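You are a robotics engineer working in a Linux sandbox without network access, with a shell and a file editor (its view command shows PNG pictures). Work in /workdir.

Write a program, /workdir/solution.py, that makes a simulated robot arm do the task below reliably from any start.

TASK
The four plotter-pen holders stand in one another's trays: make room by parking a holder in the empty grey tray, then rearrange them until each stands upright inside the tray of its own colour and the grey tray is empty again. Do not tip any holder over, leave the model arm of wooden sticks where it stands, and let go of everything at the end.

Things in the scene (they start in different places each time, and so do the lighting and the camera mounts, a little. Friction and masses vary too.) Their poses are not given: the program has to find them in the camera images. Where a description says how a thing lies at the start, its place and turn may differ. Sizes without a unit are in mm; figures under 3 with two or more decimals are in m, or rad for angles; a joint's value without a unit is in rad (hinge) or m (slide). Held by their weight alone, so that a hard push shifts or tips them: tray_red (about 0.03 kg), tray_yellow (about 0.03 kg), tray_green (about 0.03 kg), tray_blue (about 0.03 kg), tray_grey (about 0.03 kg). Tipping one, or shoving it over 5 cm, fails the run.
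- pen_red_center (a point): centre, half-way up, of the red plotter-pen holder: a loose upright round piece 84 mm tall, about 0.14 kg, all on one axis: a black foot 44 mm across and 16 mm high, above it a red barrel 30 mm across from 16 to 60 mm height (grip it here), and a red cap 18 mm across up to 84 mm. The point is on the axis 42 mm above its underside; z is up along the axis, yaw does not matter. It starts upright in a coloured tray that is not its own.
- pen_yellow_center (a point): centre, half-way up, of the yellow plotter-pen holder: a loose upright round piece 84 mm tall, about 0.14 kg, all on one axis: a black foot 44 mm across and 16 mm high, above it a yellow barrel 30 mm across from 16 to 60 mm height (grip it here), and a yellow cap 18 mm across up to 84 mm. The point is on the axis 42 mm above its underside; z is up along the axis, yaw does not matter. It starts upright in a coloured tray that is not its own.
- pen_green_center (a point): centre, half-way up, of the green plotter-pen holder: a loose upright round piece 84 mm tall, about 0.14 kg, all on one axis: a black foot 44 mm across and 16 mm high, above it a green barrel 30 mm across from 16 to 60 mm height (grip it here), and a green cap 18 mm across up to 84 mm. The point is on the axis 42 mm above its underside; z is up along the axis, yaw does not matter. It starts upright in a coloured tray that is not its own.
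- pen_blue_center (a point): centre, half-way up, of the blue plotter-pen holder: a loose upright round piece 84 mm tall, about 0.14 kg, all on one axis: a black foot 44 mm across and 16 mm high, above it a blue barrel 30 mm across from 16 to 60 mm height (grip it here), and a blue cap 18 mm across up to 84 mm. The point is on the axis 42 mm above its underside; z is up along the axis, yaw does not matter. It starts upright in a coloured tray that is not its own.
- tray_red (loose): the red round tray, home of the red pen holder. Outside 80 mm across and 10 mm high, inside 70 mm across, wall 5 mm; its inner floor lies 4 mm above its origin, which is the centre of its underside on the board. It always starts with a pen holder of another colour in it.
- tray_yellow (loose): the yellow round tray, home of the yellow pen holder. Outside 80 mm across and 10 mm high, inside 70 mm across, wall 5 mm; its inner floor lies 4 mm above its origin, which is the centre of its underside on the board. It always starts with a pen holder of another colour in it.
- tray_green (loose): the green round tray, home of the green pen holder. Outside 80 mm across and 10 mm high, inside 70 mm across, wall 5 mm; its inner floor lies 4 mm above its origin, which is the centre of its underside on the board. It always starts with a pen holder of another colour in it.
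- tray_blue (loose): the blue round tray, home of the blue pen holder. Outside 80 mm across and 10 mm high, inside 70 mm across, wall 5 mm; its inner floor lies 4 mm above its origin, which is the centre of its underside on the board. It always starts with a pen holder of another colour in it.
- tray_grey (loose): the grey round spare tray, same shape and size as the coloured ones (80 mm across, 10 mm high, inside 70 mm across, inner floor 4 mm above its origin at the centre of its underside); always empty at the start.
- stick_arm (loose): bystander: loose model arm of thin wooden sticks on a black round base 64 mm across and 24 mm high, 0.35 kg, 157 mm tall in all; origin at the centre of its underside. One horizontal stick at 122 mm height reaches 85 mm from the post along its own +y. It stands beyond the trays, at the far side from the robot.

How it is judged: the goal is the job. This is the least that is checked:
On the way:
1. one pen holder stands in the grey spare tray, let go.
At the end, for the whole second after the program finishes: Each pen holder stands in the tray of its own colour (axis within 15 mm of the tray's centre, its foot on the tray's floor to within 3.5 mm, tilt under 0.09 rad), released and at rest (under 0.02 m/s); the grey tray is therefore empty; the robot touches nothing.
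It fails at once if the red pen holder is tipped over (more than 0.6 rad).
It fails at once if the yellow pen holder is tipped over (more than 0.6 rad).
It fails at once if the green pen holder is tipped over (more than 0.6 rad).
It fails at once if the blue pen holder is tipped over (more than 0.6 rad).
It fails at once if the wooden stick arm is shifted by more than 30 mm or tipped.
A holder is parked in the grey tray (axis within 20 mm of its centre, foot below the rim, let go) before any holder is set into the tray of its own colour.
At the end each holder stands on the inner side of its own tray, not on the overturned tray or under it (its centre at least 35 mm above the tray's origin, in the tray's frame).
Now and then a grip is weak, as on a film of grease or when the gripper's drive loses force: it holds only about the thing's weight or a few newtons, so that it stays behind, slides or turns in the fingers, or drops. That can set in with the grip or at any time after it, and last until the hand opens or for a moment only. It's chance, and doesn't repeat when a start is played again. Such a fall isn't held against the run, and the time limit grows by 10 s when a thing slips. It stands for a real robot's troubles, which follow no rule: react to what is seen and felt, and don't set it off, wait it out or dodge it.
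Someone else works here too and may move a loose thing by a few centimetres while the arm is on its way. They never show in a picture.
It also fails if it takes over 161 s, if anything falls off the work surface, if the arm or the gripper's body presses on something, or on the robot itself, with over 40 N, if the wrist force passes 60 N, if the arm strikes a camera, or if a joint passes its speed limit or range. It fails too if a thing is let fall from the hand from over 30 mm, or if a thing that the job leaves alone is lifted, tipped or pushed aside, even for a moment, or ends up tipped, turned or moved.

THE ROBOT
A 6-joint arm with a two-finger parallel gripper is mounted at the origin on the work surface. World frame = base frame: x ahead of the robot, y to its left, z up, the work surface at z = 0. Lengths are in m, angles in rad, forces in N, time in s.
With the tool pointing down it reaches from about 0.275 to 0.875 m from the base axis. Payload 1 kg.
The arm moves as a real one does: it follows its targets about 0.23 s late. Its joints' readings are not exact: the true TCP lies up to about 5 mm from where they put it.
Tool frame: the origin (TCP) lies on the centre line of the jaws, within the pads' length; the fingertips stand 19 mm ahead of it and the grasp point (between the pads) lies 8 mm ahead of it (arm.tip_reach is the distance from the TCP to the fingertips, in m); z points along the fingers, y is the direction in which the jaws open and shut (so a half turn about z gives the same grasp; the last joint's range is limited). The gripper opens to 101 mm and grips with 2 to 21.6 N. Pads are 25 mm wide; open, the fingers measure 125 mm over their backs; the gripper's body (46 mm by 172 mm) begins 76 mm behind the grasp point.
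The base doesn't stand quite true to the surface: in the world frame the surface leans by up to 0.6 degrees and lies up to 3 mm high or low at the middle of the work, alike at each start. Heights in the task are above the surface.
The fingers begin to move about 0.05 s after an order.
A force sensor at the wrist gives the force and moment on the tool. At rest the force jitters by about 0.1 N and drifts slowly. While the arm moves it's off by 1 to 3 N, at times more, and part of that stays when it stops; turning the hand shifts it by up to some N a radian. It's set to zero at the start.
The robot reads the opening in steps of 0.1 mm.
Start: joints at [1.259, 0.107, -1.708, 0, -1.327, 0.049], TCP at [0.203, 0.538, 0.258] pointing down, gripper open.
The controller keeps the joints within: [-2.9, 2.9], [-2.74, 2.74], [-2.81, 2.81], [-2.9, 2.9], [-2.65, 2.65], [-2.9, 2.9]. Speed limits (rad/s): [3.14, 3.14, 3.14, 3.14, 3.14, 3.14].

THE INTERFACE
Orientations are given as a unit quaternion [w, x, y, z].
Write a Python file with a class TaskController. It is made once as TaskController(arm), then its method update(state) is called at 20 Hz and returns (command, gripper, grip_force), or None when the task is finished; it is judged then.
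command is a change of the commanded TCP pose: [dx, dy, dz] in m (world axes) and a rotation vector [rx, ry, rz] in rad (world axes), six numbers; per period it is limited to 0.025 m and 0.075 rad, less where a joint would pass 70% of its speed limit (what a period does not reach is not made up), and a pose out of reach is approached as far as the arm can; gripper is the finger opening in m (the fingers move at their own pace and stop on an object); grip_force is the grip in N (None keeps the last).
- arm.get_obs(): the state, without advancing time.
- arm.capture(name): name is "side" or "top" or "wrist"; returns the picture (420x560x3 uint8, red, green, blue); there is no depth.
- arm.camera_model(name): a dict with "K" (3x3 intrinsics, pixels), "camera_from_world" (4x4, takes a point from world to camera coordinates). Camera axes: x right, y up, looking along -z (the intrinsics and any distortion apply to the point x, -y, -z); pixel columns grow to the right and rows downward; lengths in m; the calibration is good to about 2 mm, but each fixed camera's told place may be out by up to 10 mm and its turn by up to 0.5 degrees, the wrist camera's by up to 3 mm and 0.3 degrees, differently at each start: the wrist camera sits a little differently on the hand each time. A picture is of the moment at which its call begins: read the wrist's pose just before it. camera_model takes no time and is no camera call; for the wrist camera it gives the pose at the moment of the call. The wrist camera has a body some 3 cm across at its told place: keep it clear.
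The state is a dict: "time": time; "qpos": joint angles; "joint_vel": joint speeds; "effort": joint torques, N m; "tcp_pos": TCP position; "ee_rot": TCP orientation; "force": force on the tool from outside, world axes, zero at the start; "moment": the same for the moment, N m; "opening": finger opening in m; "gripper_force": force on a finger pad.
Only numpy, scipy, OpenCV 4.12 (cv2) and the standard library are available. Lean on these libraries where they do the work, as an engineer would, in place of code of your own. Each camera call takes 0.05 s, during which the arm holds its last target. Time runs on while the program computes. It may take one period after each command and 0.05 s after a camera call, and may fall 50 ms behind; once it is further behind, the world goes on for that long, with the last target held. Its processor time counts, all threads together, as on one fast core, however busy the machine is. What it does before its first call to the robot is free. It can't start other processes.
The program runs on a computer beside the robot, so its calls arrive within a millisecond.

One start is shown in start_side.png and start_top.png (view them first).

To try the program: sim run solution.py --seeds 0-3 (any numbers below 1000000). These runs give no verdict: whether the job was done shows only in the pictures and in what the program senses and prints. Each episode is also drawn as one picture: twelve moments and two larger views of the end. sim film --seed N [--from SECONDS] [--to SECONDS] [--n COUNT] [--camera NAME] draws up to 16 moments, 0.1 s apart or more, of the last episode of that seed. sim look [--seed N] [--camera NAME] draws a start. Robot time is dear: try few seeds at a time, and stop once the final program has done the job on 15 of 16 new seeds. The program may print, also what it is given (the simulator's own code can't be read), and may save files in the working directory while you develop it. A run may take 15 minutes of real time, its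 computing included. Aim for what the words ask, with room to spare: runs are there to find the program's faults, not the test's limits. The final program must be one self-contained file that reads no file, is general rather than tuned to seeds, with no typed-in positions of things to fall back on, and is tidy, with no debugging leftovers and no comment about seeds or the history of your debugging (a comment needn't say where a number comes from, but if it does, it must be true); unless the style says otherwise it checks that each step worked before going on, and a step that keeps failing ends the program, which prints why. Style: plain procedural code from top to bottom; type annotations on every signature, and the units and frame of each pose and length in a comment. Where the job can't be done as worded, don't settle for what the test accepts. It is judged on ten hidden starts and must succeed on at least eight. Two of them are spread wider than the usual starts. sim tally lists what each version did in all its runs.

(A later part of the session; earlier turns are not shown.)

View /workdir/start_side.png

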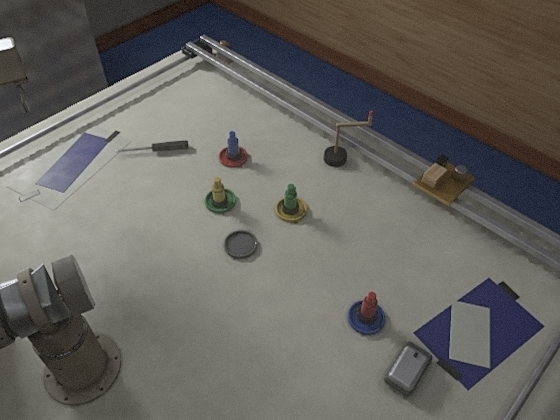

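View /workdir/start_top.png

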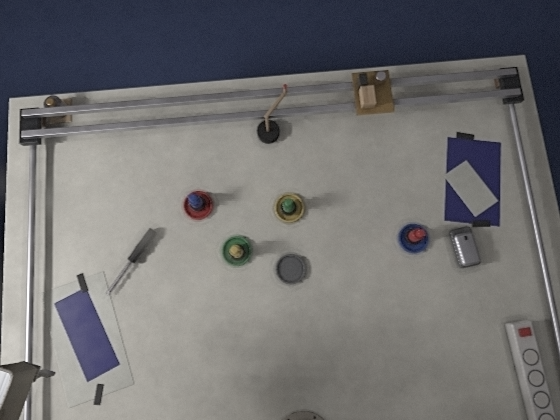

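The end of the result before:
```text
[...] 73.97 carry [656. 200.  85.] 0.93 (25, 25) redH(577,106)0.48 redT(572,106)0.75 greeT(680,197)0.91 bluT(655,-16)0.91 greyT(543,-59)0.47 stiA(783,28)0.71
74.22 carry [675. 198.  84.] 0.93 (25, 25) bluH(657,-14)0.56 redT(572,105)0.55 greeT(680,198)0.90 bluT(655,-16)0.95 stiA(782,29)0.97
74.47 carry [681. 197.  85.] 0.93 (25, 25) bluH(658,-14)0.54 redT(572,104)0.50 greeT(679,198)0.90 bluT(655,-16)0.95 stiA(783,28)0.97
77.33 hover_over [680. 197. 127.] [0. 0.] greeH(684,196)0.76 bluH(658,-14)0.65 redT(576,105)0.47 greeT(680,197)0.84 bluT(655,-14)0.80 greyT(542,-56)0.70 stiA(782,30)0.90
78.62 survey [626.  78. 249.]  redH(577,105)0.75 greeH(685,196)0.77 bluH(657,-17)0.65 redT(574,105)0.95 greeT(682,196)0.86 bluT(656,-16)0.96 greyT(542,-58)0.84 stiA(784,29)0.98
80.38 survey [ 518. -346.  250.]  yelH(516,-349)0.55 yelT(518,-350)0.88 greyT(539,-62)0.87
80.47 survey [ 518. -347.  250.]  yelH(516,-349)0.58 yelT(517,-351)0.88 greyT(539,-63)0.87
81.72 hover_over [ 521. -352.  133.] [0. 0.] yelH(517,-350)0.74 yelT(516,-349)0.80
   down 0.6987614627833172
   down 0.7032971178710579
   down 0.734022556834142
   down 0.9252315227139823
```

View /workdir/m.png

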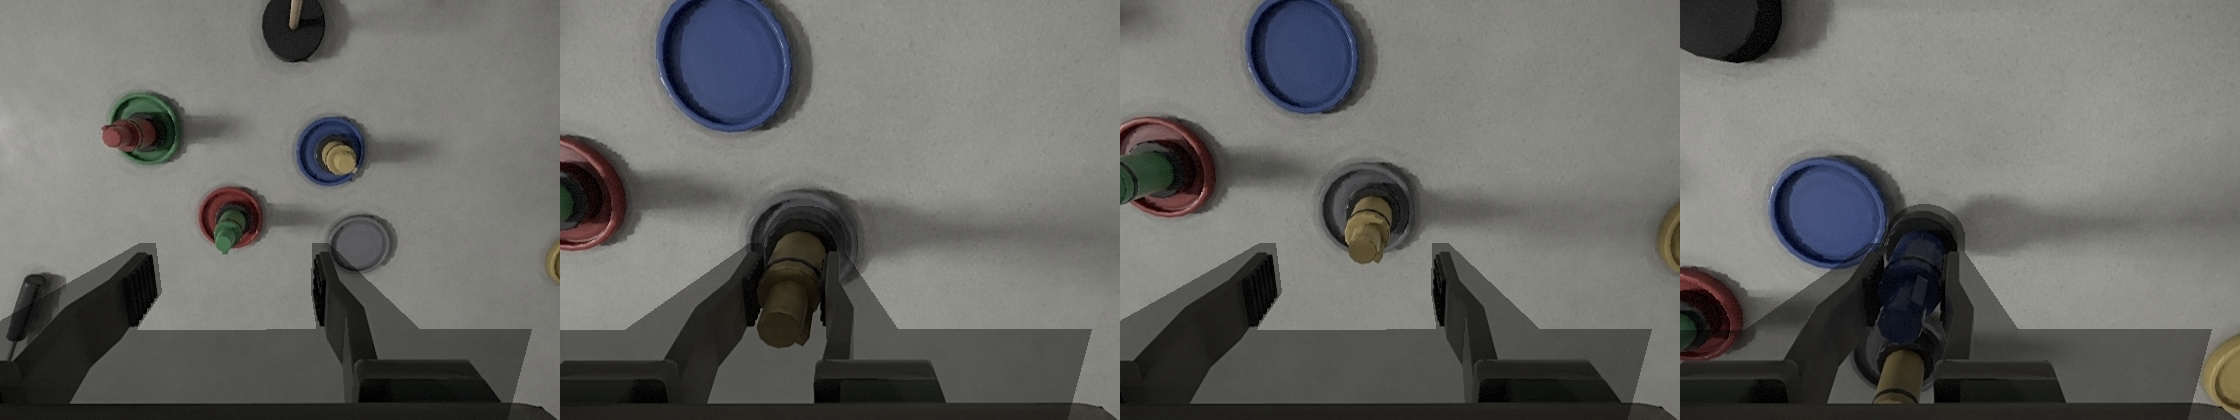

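```bash
cd /workdir; cat > ed.py <<'E'
s=open('solution.py').read()
def rep(a,b):
    global s
    assert s.count(a)==1,a
    s=s.replace(a,b)
def func(name,new):
    global s
    a=s.index('def '+name+'('); b=s.index('\n\n\n',a); s=s[:a]+new.strip('\n')+s[b:]
def save(): open('solution.py','w').write(s)
E
python3 - <<'E'
from ed import *
func('hand_shapes','''
def hand_shapes(opening: float) -> list[np.ndarray]:
    """Corners (m, tool frame) of the parts of the hand that the wrist camera sees."""
    profile = ((0.0, 0.020), (0.007, 0.020), (0.0, -0.050), (0.022, -0.050))
    finger = np.array([(x, opening / 2 + y, z) for x in (-0.012, 0.012) for y, z in profile])
    body = np.array([(x, y, -0.056) for x in (-0.030, 0.015) for y in (-0.1, 0.1)])
    return [finger, finger * [1.0, -1.0, 1.0], body]
''')
rep("-0.25 * cv2.log(value) + 2.0 * np.clip((blue - (red + green) / 2) / value, -0.01, 0.1)","-0.15 * cv2.log(value) + 4.0 * np.clip((blue - (red + green) / 2) / value, -0.01, 0.1)")
rep("            if far_score > score + 0.15:","            if far_score > max(score + 0.1, SEEN_WELL):")
rep("SEEN = 0.40 ","SEEN = 0.45 ")
rep("SEEN_WELL = 0.60\n","SEEN_WELL = 0.58  # enough to believe that a thing has been moved\n")
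rep("SLID = 5.0  # pixels, a shift in the fingers that calls for a new grip\n","SLID = 5.0  # pixels, a shift in the fingers that calls for a new grip\nSLID_FAR = 14.0  # pixels, a shift after which the foot may catch on a rim\n")
rep("CARRY_SPEED = 0.12","CARRY_SPEED = 0.11")
rep("TOUCH_SPEED = 0.022","TOUCH_SPEED = 0.018")
rep("TOUCH_FORCE = 4.0","TOUCH_FORCE = 3.0")
rep('''    picture: np.ndarray  # from the wrist camera when it was gripped
''','''    picture: np.ndarray  # brightness in the wrist camera when it was gripped
''')
rep('''all that the holder hides
''','''all that the holder hides
    shift: float = 0.0  # how far it has since slid or turned in that picture (pixels)
''')
rep("yaw, view.rgb, inside, around","yaw, view.rgb.max(axis=2), inside, around")
func('has_shifted','''
def measure_shift(view: View, grip: Grip) -> float:
    """How far (pixels) the holder has slid or turned in the fingers since it was gripped."""
    left, top, width, height = cv2.boundingRect(grip.inside)
    patch = np.s_[top:top + height, left:left + width]
    margin = 30  # pixels
    window = cv2.getRectSubPix(view.rgb, (width + 2 * margin, height + 2 * margin),
                               (left + (width - 1) / 2, top + (height - 1) / 2)).max(axis=2)
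    likeness = cv2.matchTemplate(window, grip.picture[patch], cv2.TM_CCOEFF_NORMED, mask=grip.inside[patch])
    _, _, _, best = cv2.minMaxLoc(np.nan_to_num(likeness, posinf=0.0))
    return float(np.hypot(best[0] - margin, best[1] - margin))
''')
rep('''        if tick % 4 == 0:''','''        if tick % 3 == 0:''')
rep('''            if not holds_barrel(robot) or has_shifted(view, grip):
''','''            grip.shift = measure_shift(view, grip)
            if grip.shift > SLID or not holds_barrel(robot):
''')
func('set_down','''
def set_down(robot: Robot) -> Steps:
    """Lower the holder until it is felt to stand, or can only be standing, and open the hand."""
    yield from wait(robot, 0.2)
    rest_force = sensed(robot, "force")[2]
    while holds_barrel(robot) and robot.pos[2] > LOWEST_Z:
        yield from step(robot, robot.pos - [0.0, 0.0, TOUCH_SPEED * PERIOD])
        if sensed(robot, "force")[2] - rest_force > TOUCH_FORCE:
            yield from step(robot, np.r_[robot.pos[:2], sensed(robot, "tcp_pos")[2]])
            yield from wait(robot, 0.25)
            if sensed(robot, "force")[2] - rest_force > TOUCH_FORCE / 3:
                break
    yield from move_fingers(robot, OPEN)
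''')
func('set_aside','''
def set_aside(robot: Robot, scene: Scene, grip: Grip) -> Steps:
    """Stop and give up a bad grip: clear of the rims if the holder still hangs high, else on the spot."""
    place = resting_place(scene, sensed(robot, "tcp_pos") + grip.offset) - grip.offset[:2]
    if holds_barrel(robot):
        yield from halt(robot)
    while holds_barrel(robot) and grip.shift < SLID_FAR and gap(robot.pos, place) > 0.001:
        share = min(1.0, CARRY_SPEED * PERIOD / gap(robot.pos, place))
        yield from step(robot, robot.pos + share * np.r_[place - robot.pos[:2], 0.0])
        grip.shift = measure_shift(take_view(robot.arm, "wrist"), grip)
    if holds_barrel(robot):
        if grip.shift >= SLID_FAR:
            yield from halt(robot)
        yield from set_down(robot)
    else:
        robot.opening = OPEN
        yield from halt(robot)
        yield from move_fingers(robot, OPEN)
    grip.holder.pos[:2] = (sensed(robot, "tcp_pos") + grip.offset)[:2]
''')
save()
E
sed -i 's/S.has_shifted/S.measure_shift/' rp.py; python3 rp.py 7610 > o.txt; grep -o 'greyT[^ ]*' o.txt | tr '\n' ' '; grep -E 'GRIP|hover' o.txt | cut -c1-80; grep carry o.txt | sed 's/.*\] //' | cut -c1-14 | sort | head -3; python3 off.py | tail -31 | cut -c1-40 | tr '\n' ' '
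cat > inj.py <<'E'

# test-only fault injection: let the holder go at chosen distances along the carry
_D=[0.022,0.045,0.036,0.12,0.055]; _st={'n':0,'start':None,'hold':0,'skip':False}
_T2=TaskController
class TaskController(_T2):
    def update(self,state):
        c=_T2.update(self,state); names=_LOG['ticks'][-1][2]
        if c is None: return c
        if 'carry' in names:
            if _st['start'] is None: _st['start']=np.array(state['tcp_pos'])
            if not _st['skip'] and _st['n']<len(_D) and gap(_st['start'],state['tcp_pos'])>_D[_st['n']]-0.008:
                _st['n']+=1; _st['hold']=3; _st['skip']=True; print('INJECT',state['time'])
        elif 'set_down' in names and 'set_aside' not in names: _st['skip']=False
        else: _st['start']=None
        if _st['hold']>0:
            _st['hold']-=1; return c[0],max(c[1],0.0315),c[2]
        return c
E
python3 mkdev.py inj.py; sim run dev.py --seeds 15
```

```text
greyT(540,-57)0.89 greyT(538,-62)0.87 greyT(537,-56)0.62 greyT(539,-58)0.49 greyT(537,-57)0.87 greyT(537,-56)0.84 greyT(537,-57)0.84 greyT(540,-58)0.75 greyT(540,-61)0.54 greyT(539,-60)0.83 greyT(539,-59)0.77 greyT(539,-60)0.71 greyT(539,-59)0.75 greyT(538,-59)0.60 greyT(539,-57)0.58 greyT(539,-58)0.76 greyT(538,-57)0.84 greyT(538,-57)0.85 greyT(538,-57)0.84 greyT(538,-57)0.82 greyT(539,-58)0.86 greyT(539,-58)0.85 greyT(539,-59)0.81 greyT(539,-59)0.83 greyT(538,-58)0.83 greyT(539,-59)0.84 greyT(539,-59)0.79 greyT(539,-60)0.77 greyT(539,-61)0.65 greyT(540,-56)0.89 greyT(540,-55)0.87 greyT(539,-55)0.87 greyT(539,-56)0.86 greyT(539,-56)0.87 greyT(539,-56)0.87 greyT(539,-56)0.88 greyT(539,-56)0.87 greyT(539,-56)0.87 greyT(539,-57)0.87 greyT(539,-57)0.88 greyT(539,-57)0.82 greyT(539,-57)0.85 greyT(538,-57)0.85 greyT(539,-58)0.82 greyT(540,-54)0.68 greyT(540,-54)0.45 greyT(539,-55)0.59 greyT(539,-56)0.76 greyT(539,-56)0.74 greyT(539,-55)0.69 greyT(539,-56)0.76 greyT(540,-56)0.74 greyT(539,-58)0.81 greyT(539,-58)0.85 greyT(538,-57)0.85 greyT(539,-57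)0.86 greyT(539,-57)0.86 greyT(539,-57)0.88 greyT(539,-57)0.88 greyT(539,-56)0.87 greyT(539,-57)0.88 greyT(539,-56)0.87 greyT(539,-56)0.88 greyT(539,-56)0.87 greyT(539,-56)0.89 greyT(539,-56)0.77 greyT(539,-56)0.63 greyT(539,-55)0.52 greyT(540,-55)0.47 greyT(539,-55)0.51 greyT(540,-55)0.54 greyT(540,-53)0.73 greyT(541,-57)0.89 greyT(539,-62)0.88 greyT(539,-63)0.88 7.17 hover_over [657. -18. 132.] [0. 0.] yelH(655,-19)0.83 redT(574,105)0.96 gre
GRIP yellow holder [-0.0017 -0.0014 -0.0582] [0. 0.] [0.7494]
14.82 hover_over [539. -62. 128.] [0. 0.] yelH(542,-64)0.77 greeH(576,98)0.75 re
16.93 hover_over [ 522. -347.  133.] [0. 0.] bluH(520,-346)0.87 yelT(516,-348)0.
GRIP blue holder [-0.0007 -0.0008 -0.0582] [0. 0.] [0.8406]
27.18 hover_over [655. -16. 127.] [0. 0.] yelH(542,-62)0.48 bluH(657,-17)0.78 re
28.77 hover_over [543. -62. 133.] [0. 0.] yelH(541,-63)0.78 greeH(576,99)0.72 bl
GRIP yellow holder [-0.0007 -0.0009 -0.0581] [0. 0.] [0.651]
36.02 hover_over [ 527. -132.  127.] [0. 0.] yelH(532,-134)0.83 bluH(657,-16)0.7
36.27 hover_over [ 530. -133.  130.] [0. 0.] yelH(532,-134)0.85 bluH(658,-16)0.7
GRIP yellow holder [-0.0026 -0.0025 -0.0581] [0. 0.] [0.7574]
44.48 hover_over [ 522. -348.  127.] [0. 0.] yelH(518,-349)0.75 yelT(516,-349)0.
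47.02 hover_over [577.  97. 132.] [0. 0.] redH(678,195)0.83 greeH(576,100)0.78 b
GRIP green holder [-0.0007 -0.0004 -0.0581] [0. 0.] [0.7588]
55.42 hover_over [540. -60. 128.] [0. 0.] greeH(544,-64)0.77 bluH(657,-17)0.79 r
57.58 hover_over [679. 195. 133.] [0. 0.] redH(678,194)0.92 greeH(548,-61)0.55 b
GRIP red holder [-0.0007 -0.0003 -0.0581] [0. 0.] [0.8656]
65.03 hover_over [575. 107. 127.] [0. 0.] redH(575,106)0.76 greeH(543,-62)0.80 b
66.78 hover_over [544. -62. 132.] [0. 0.] redH(577,104)0.64 greeH(543,-64)0.79 b
GRIP green holder [-0.0002 -0.0014 -0.0581] [0. 0.] [0.7041]
77.33 hover_over [680. 197. 127.] [0. 0.] greeH(684,196)0.76 bluH(658,-14)0.65 r
81.72 hover_over [ 521. -352.  133.] [0. 0.] yelH(517,-350)0.74 yelT(516,-349)0.
0.86 (30, 30) 
0.87 (30, 30) 
0.87 (30, 30) 
   red tray [ 0.3935 -0.2225  0.    ] 0.    yellow tray [0.3955 0.1605 0.    ] 0.    green tray [0.5565 0.005  0.    ] 0.8    blue tray [ 0.541  -0.1105  0.    ] 0 t 0.029442310333251953    red holder [0.554 0.012 0.004] 0.75    yellow holder [ 0.541 -0.111  0.004]     green holder [0.3995 0.165  0.004 ] 0    red tray [ 0.394 -0.22   0.   ] 0.61    yellow tray [0.396 0.162 0.   ] 0.79    green tray [0.557 0.006 0.   ] 0.87    blue tray [ 0.541  -0.1095  0.    ] 0 t 0.02796339988708496    red holder [0.554 0.008 0.004] 0.84    yellow holder [ 0.54  -0.114  0.004]     green holder [0.3995 0.161  0.004 ] 0    blue holder [ 0.393  -0.2195  0.004 ]    red tray [ 0.392 -0.224  0.   ] 0.78    yellow tray [0.3955 0.1595 0.    ] 0.    green tray [0.556  0.0045 0.    ] 0.7    blue tray [ 0.54   -0.1115  0.    ] 0 t 0.027832746505737305    red holder [0.554 0.008 0.004] 0.84    yellow holder [ 0.54  -0.114  0.004]     green holder [0.399 0.161 0.004] 0.48    blue holder [ 0.393 -0.22   0.004] 0.    red tray [ 0.3925 -0.224   0.    ] 0.    yellow tray [0.396  0.1595 0.    ] 0.    green tray [0.556  0.0045 0.    ] 0.7    blue tray [ 0.54   -0.1115  0.    ] 0 1 [0.93 0.86 0.81 0.92 0.95 0.79] [0.77  seed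 15: ran (46.2 s, 0.4 s of it while the program computed)
  peaks (forces smoothed over 0.04 s; joint_speed as a share of its limit): {'wrist_N': 3.78, 'joint_speed': 0.45}
  printed:
    INJECT 8.65
      11.1 s  green holder to the grey tray: it slipped
      22.4 s  green holder stands in the grey tray, 0.5 mm off centre
    INJECT 28.3
      30.1 s  yellow holder to the yellow tray: it slipped
      34.0 s  yellow holder to the yellow tray: the barrel was not between the pads
      37.6 s  yellow holder to the yellow tray: the barrel was not between the pads
      41.3 s  yellow holder to the yellow tray: the barrel was not between the pads
      44.9 s  yellow holder to the yellow tray: the barrel was not between the pads
      44.9 s  giving up: the yellow holder could not be stood in the yellow tray
    log 6661
seed 15 drawn, picture: /workdir/pics/film_4_15.png
1 run
Traceback (most recent call last):
  File "/workdir/off.py", line 33, in <module>
    t=time.time();r=S.plan_route(sc,S.Grip(h,np.zeros(3),S.choose_yaw(sc,h,tr)),h.pos,tr);t=time.time()-t
                                    ~~~~~~^^^^^^^^^^^^^^^^^^^^^^^^^^^^^^^^^^^^^
TypeError: Grip.__init__() missing 3 required positional arguments: 'picture', 'inside', and 'around'
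```

```bash
cd /workdir; python3 -c "
from an import *
L=load(6661); views(L,8,13); views(L,28,35); ticks(L,28.2,29.2); ticks(L,31.9,33)
print([(round(v[1]['time'],2),v[4]) for v in L['views'] if v[4] in('hover_over','close_on')])
sheet(L,[8.6,11,11.3,13.6,28.2,30,30.4,32.5])"; sim film --seed 15 --from 28.2 --to 33.5 --n 12 --camera side
```

View /workdir/m.png

```text
8.05 carry [552.  56.  81.] yelT(555,56)0.92 greyT(466,-73)0.79
8.25 carry [551.  55.  84.] yelT(555,56)0.92 greyT(467,-73)0.80
8.45 carry [551.  53.  86.] yelT(555,56)0.92 greyT(466,-73)0.79
8.65 carry [544.  43.  85.] yelT(554,55)0.92 greyT(466,-74)0.76
10.50 hover_over [529.  26. 128.] redT(413,-257)0.61 yelT(553,53)0.62 greyT(467,-73)0.79
11.05 hover_over [542.  39. 130.] greeH(530,41)0.70 redT(414,-259)0.52 yelT(554,54)0.65 bluT(713,16)0.64 greyT(467,-72)0.79
12.10 hover_over [542.  45. 130.] redH(716,10)0.81 greeH(533,40)0.55 yelT(556,53)0.55 bluT(716,14)0.85 greyT(469,-73)0.71
28.00 carry [535. 354.  85.] greeT(546,371)0.89
28.20 carry [528. 341.  85.] greeT(546,371)0.88
28.40 carry [521. 326.  86.] greeT(546,372)0.89
29.95 hover_over [514. 309. 127.] yelT(550,54)0.74 greeT(548,375)0.89
30.55 hover_over [513. 312. 130.] yelH(521,328)0.82 yelT(548,55)0.74 greeT(550,375)0.85
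33.95 hover_over [514. 315. 127.] yelH(523,331)0.77 yelT(549,54)0.45 greeT(552,379)0.83
34.20 hover_over [515. 317. 130.] yelH(523,331)0.76 yelT(551,55)0.49 greeT(552,380)0.84
28.20 [0.5283 0.3406 0.0855] [-0.4 -0.2 -1.7] 0.0296 15.0 ['try_transfer', 'carry', 'step']
28.30 [0.5241 0.3326 0.0855] [-0.9 -1.2 -1.7] 0.0296 15.0 ['try_transfer', 'carry', 'step']
28.35 [0.5227 0.3293 0.0854] [ 1.  -0.7 -1.8] 0.0296 15.0 ['try_transfer', 'carry', 'step']
28.40 [0.5211 0.326  0.0858] [ 0.5 -0.8 -0. ] 0.0309 0.0 ['try_transfer', 'carry', 'step']
28.50 [0.5184 0.3183 0.0868] [ 1.3 -1.4  0.2] 0.0315 0.1 ['try_transfer', 'carry', 'step']
28.55 [0.5172 0.3149 0.0865] [ 0.4 -0.  -0.1] 0.0315 0.1 ['try_transfer', 'carry', 'step']
28.60 [0.5155 0.3112 0.0861] [-0.6  0.1  0.1] 0.0284 0.1 ['try_transfer', 'set_aside', 'halt', 'step']
28.70 [0.5153 0.3034 0.086 ] [-0.4  0.   1.5] 0.0246 0.4 ['try_transfer', 'set_aside', 'move_fingers', 'wait', 'step']
28.75 [0.5157 0.3008 0.0864] [-0.1 -1.6  0.8] 0.0276 0.1 ['try_transfer', 'set_aside', 'move_fingers', 'wait', 'step']
28.80 [0.5158 0.3016 0.0861] [ 0.2 -0.8 -0.3] 0.0334 0.0 ['try_transfer', 'set_aside', 'move_fingers', 'wait', 'step']
28.85 [0.5148 0.3028 0.0857] [-0.8  0.2  0. ] 0.0401 0.0 ['try_transfer', 'set_aside', 'move_fingers', 'wait', 'step']
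28.90 [0.5145 0.3034 0.0854] [-0.1 -0.5 -0.3] 0.0471 0.0 ['try_transfer', 'set_aside', 'move_fingers', 'wait', 'step']
28.95 [0.5149 0.3042 0.0854] [ 0.3 -0.6  0.1] 0.0541 0.0 ['try_transfer', 'set_aside', 'move_fingers', 'wait', 'step']
29.00 [0.5149 0.3051 0.0856] [ 0.1 -0.6 -0.5] 0.0612 0.0 ['try_transfer', 'set_aside', 'move_fingers', 'wait', 'step']
29.05 [0.515  0.3059 0.0858] [-0.4 -0.8  0.2] 0.0684 0.0 ['try_transfer', 'set_aside', 'move_fingers', 'wait', 'step']
29.10 [0.5151 0.3063 0.0859] [-0.2 -0.7  0.2] 0.0751 0.0 ['try_transfer', 'set_aside', 'move_fingers', 'wait', 'step']
29.15 [0.5151 0.3065 0.0858] [-0.2 -0.8  0.2] 0.0783 0.0 ['try_transfer', 'set_aside', 'move_fingers', 'wait', 'step']
29.20 [0.515  0.3067 0.0857] [-0.1 -0.7  0.2] 0.0794 0.0 ['try_transfer', 'set_aside', 'move_fingers', 'wait', 'step']
31.90 [0.5144 0.3156 0.0636] [ 0.2 -0.9  0.4] 0.0800 0.0 ['try_transfer', 'reach_down', 'settle', 'wait', 'step']
31.95 [0.5143 0.3156 0.0632] [ 0.1 -0.7  0.4] 0.0800 0.0 ['try_transfer', 'close_on', 'move_fingers', 'wait', 'step']
32.00 [0.5142 0.3155 0.0629] [-0.1 -0.6  0.2] 0.0800 0.0 ['try_transfer', 'close_on', 'move_fingers', 'wait', 'step']
32.05 [0.5142 0.3155 0.0627] [-0.  -0.7  0.2] 0.0770 0.0 ['try_transfer', 'close_on', 'move_fingers', 'wait', 'step']
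32.10 [0.5142 0.3155 0.0626] [ 0.1 -0.6  0.4] 0.0711 0.0 ['try_transfer', 'close_on', 'move_fingers', 'wait', 'step']
32.15 [0.5142 0.3155 0.0625] [ 0.2 -0.6  0.4] 0.0645 0.0 ['try_transfer', 'close_on', 'move_fingers', 'wait', 'step']
32.20 [0.5142 0.3155 0.0624] [ 0.1 -0.8  0.3] 0.0575 0.0 ['try_transfer', 'close_on', 'move_fingers', 'wait', 'step']
32.25 [0.5141 0.3155 0.0623] [ 0.3 -0.7  0.3] 0.0505 0.0 ['try_transfer', 'close_on', 'move_fingers', 'wait', 'step']
32.30 [0.5141 0.3154 0.0622] [ 0.1 -0.5  0.2] 0.0433 0.0 ['try_transfer', 'close_on', 'move_fingers', 'wait', 'step']
32.35 [0.5137 0.3149 0.0622] [-0.5 -1.4  0.7] 0.0362 0.3 ['try_transfer', 'close_on', 'move_fingers', 'wait', 'step']
32.40 [0.514  0.3152 0.0622] [ 0.3 -1.2  0.1] 0.0332 14.0 ['try_transfer', 'close_on', 'move_fingers', 'wait', 'step']
32.45 [0.514  0.3153 0.0621] [ 0.1 -1.   0.4] 0.0332 14.1 ['try_transfer', 'move_fingers', 'wait', 'step']
32.55 [0.5141 0.3153 0.0621] [-0.  -0.6  0.4] 0.0332 14.1 ['try_transfer', 'move_fingers', 'wait', 'step']
32.60 [0.514  0.3154 0.062 ] [-0.1 -0.5  0.2] 0.0362 0.0 ['try_transfer', 'move_fingers', 'wait', 'step']
32.65 [0.514  0.3154 0.0619] [-0.  -0.5  0.1] 0.0420 0.0 ['try_transfer', 'move_fingers', 'wait', 'step']
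32.70 [0.5139 0.3152 0.0619] [-0.1 -0.7  0.1] 0.0486 0.0 ['try_transfer', 'move_fingers', 'wait', 'step']
32.75 [0.514  0.3153 0.0619] [ 0.2 -0.7  0. ] 0.0555 0.0 ['try_transfer', 'move_fingers', 'wait', 'step']
32.80 [0.514  0.3154 0.0619] [-0.  -0.5  0.3] 0.0627 0.0 ['try_transfer', 'move_fingers', 'wait', 'step']
32.85 [0.514  0.3153 0.0619] [ 0.  -0.6  0.2] 0.0698 0.0 ['try_transfer', 'move_fingers', 'wait', 'step']
32.90 [0.514  0.3153 0.0619] [ 0.1 -0.5  0.1] 0.0761 0.0 ['try_transfer', 'move_fingers', 'wait', 'step']
32.95 [0.5139 0.3153 0.0619] [ 0.1 -0.7  0.1] 0.0786 0.0 ['try_transfer', 'move_fingers', 'wait', 'step']
33.00 [0.514  0.3153 0.0619] [ 0.1 -0.4  0.1] 0.0795 0.0 ['try_transfer', 'move_fingers', 'wait', 'step']
[(5.6, 'hover_over'), (7.5, 'close_on'), (10.5, 'hover_over'), (11.05, 'hover_over'), (12.1, 'hover_over'), (14.1, 'hover_over'), (16.0, 'close_on'), (22.35, 'hover_over'), (24.95, 'hover_over'), (26.85, 'close_on'), (29.95, 'hover_over'), (30.55, 'hover_over'), (32.45, 'close_on'), (33.95, 'hover_over'), (34.2, 'hover_over'), (36.1, 'close_on'), (37.6, 'hover_over'), (37.85, 'hover_over'), (39.75, 'close_on'), (41.25, 'hover_over'), (41.45, 'hover_over'), (43.35, 'close_on'), (44.85, 'hover_over')]
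picture: /workdir/pics/part_0_15.png
```

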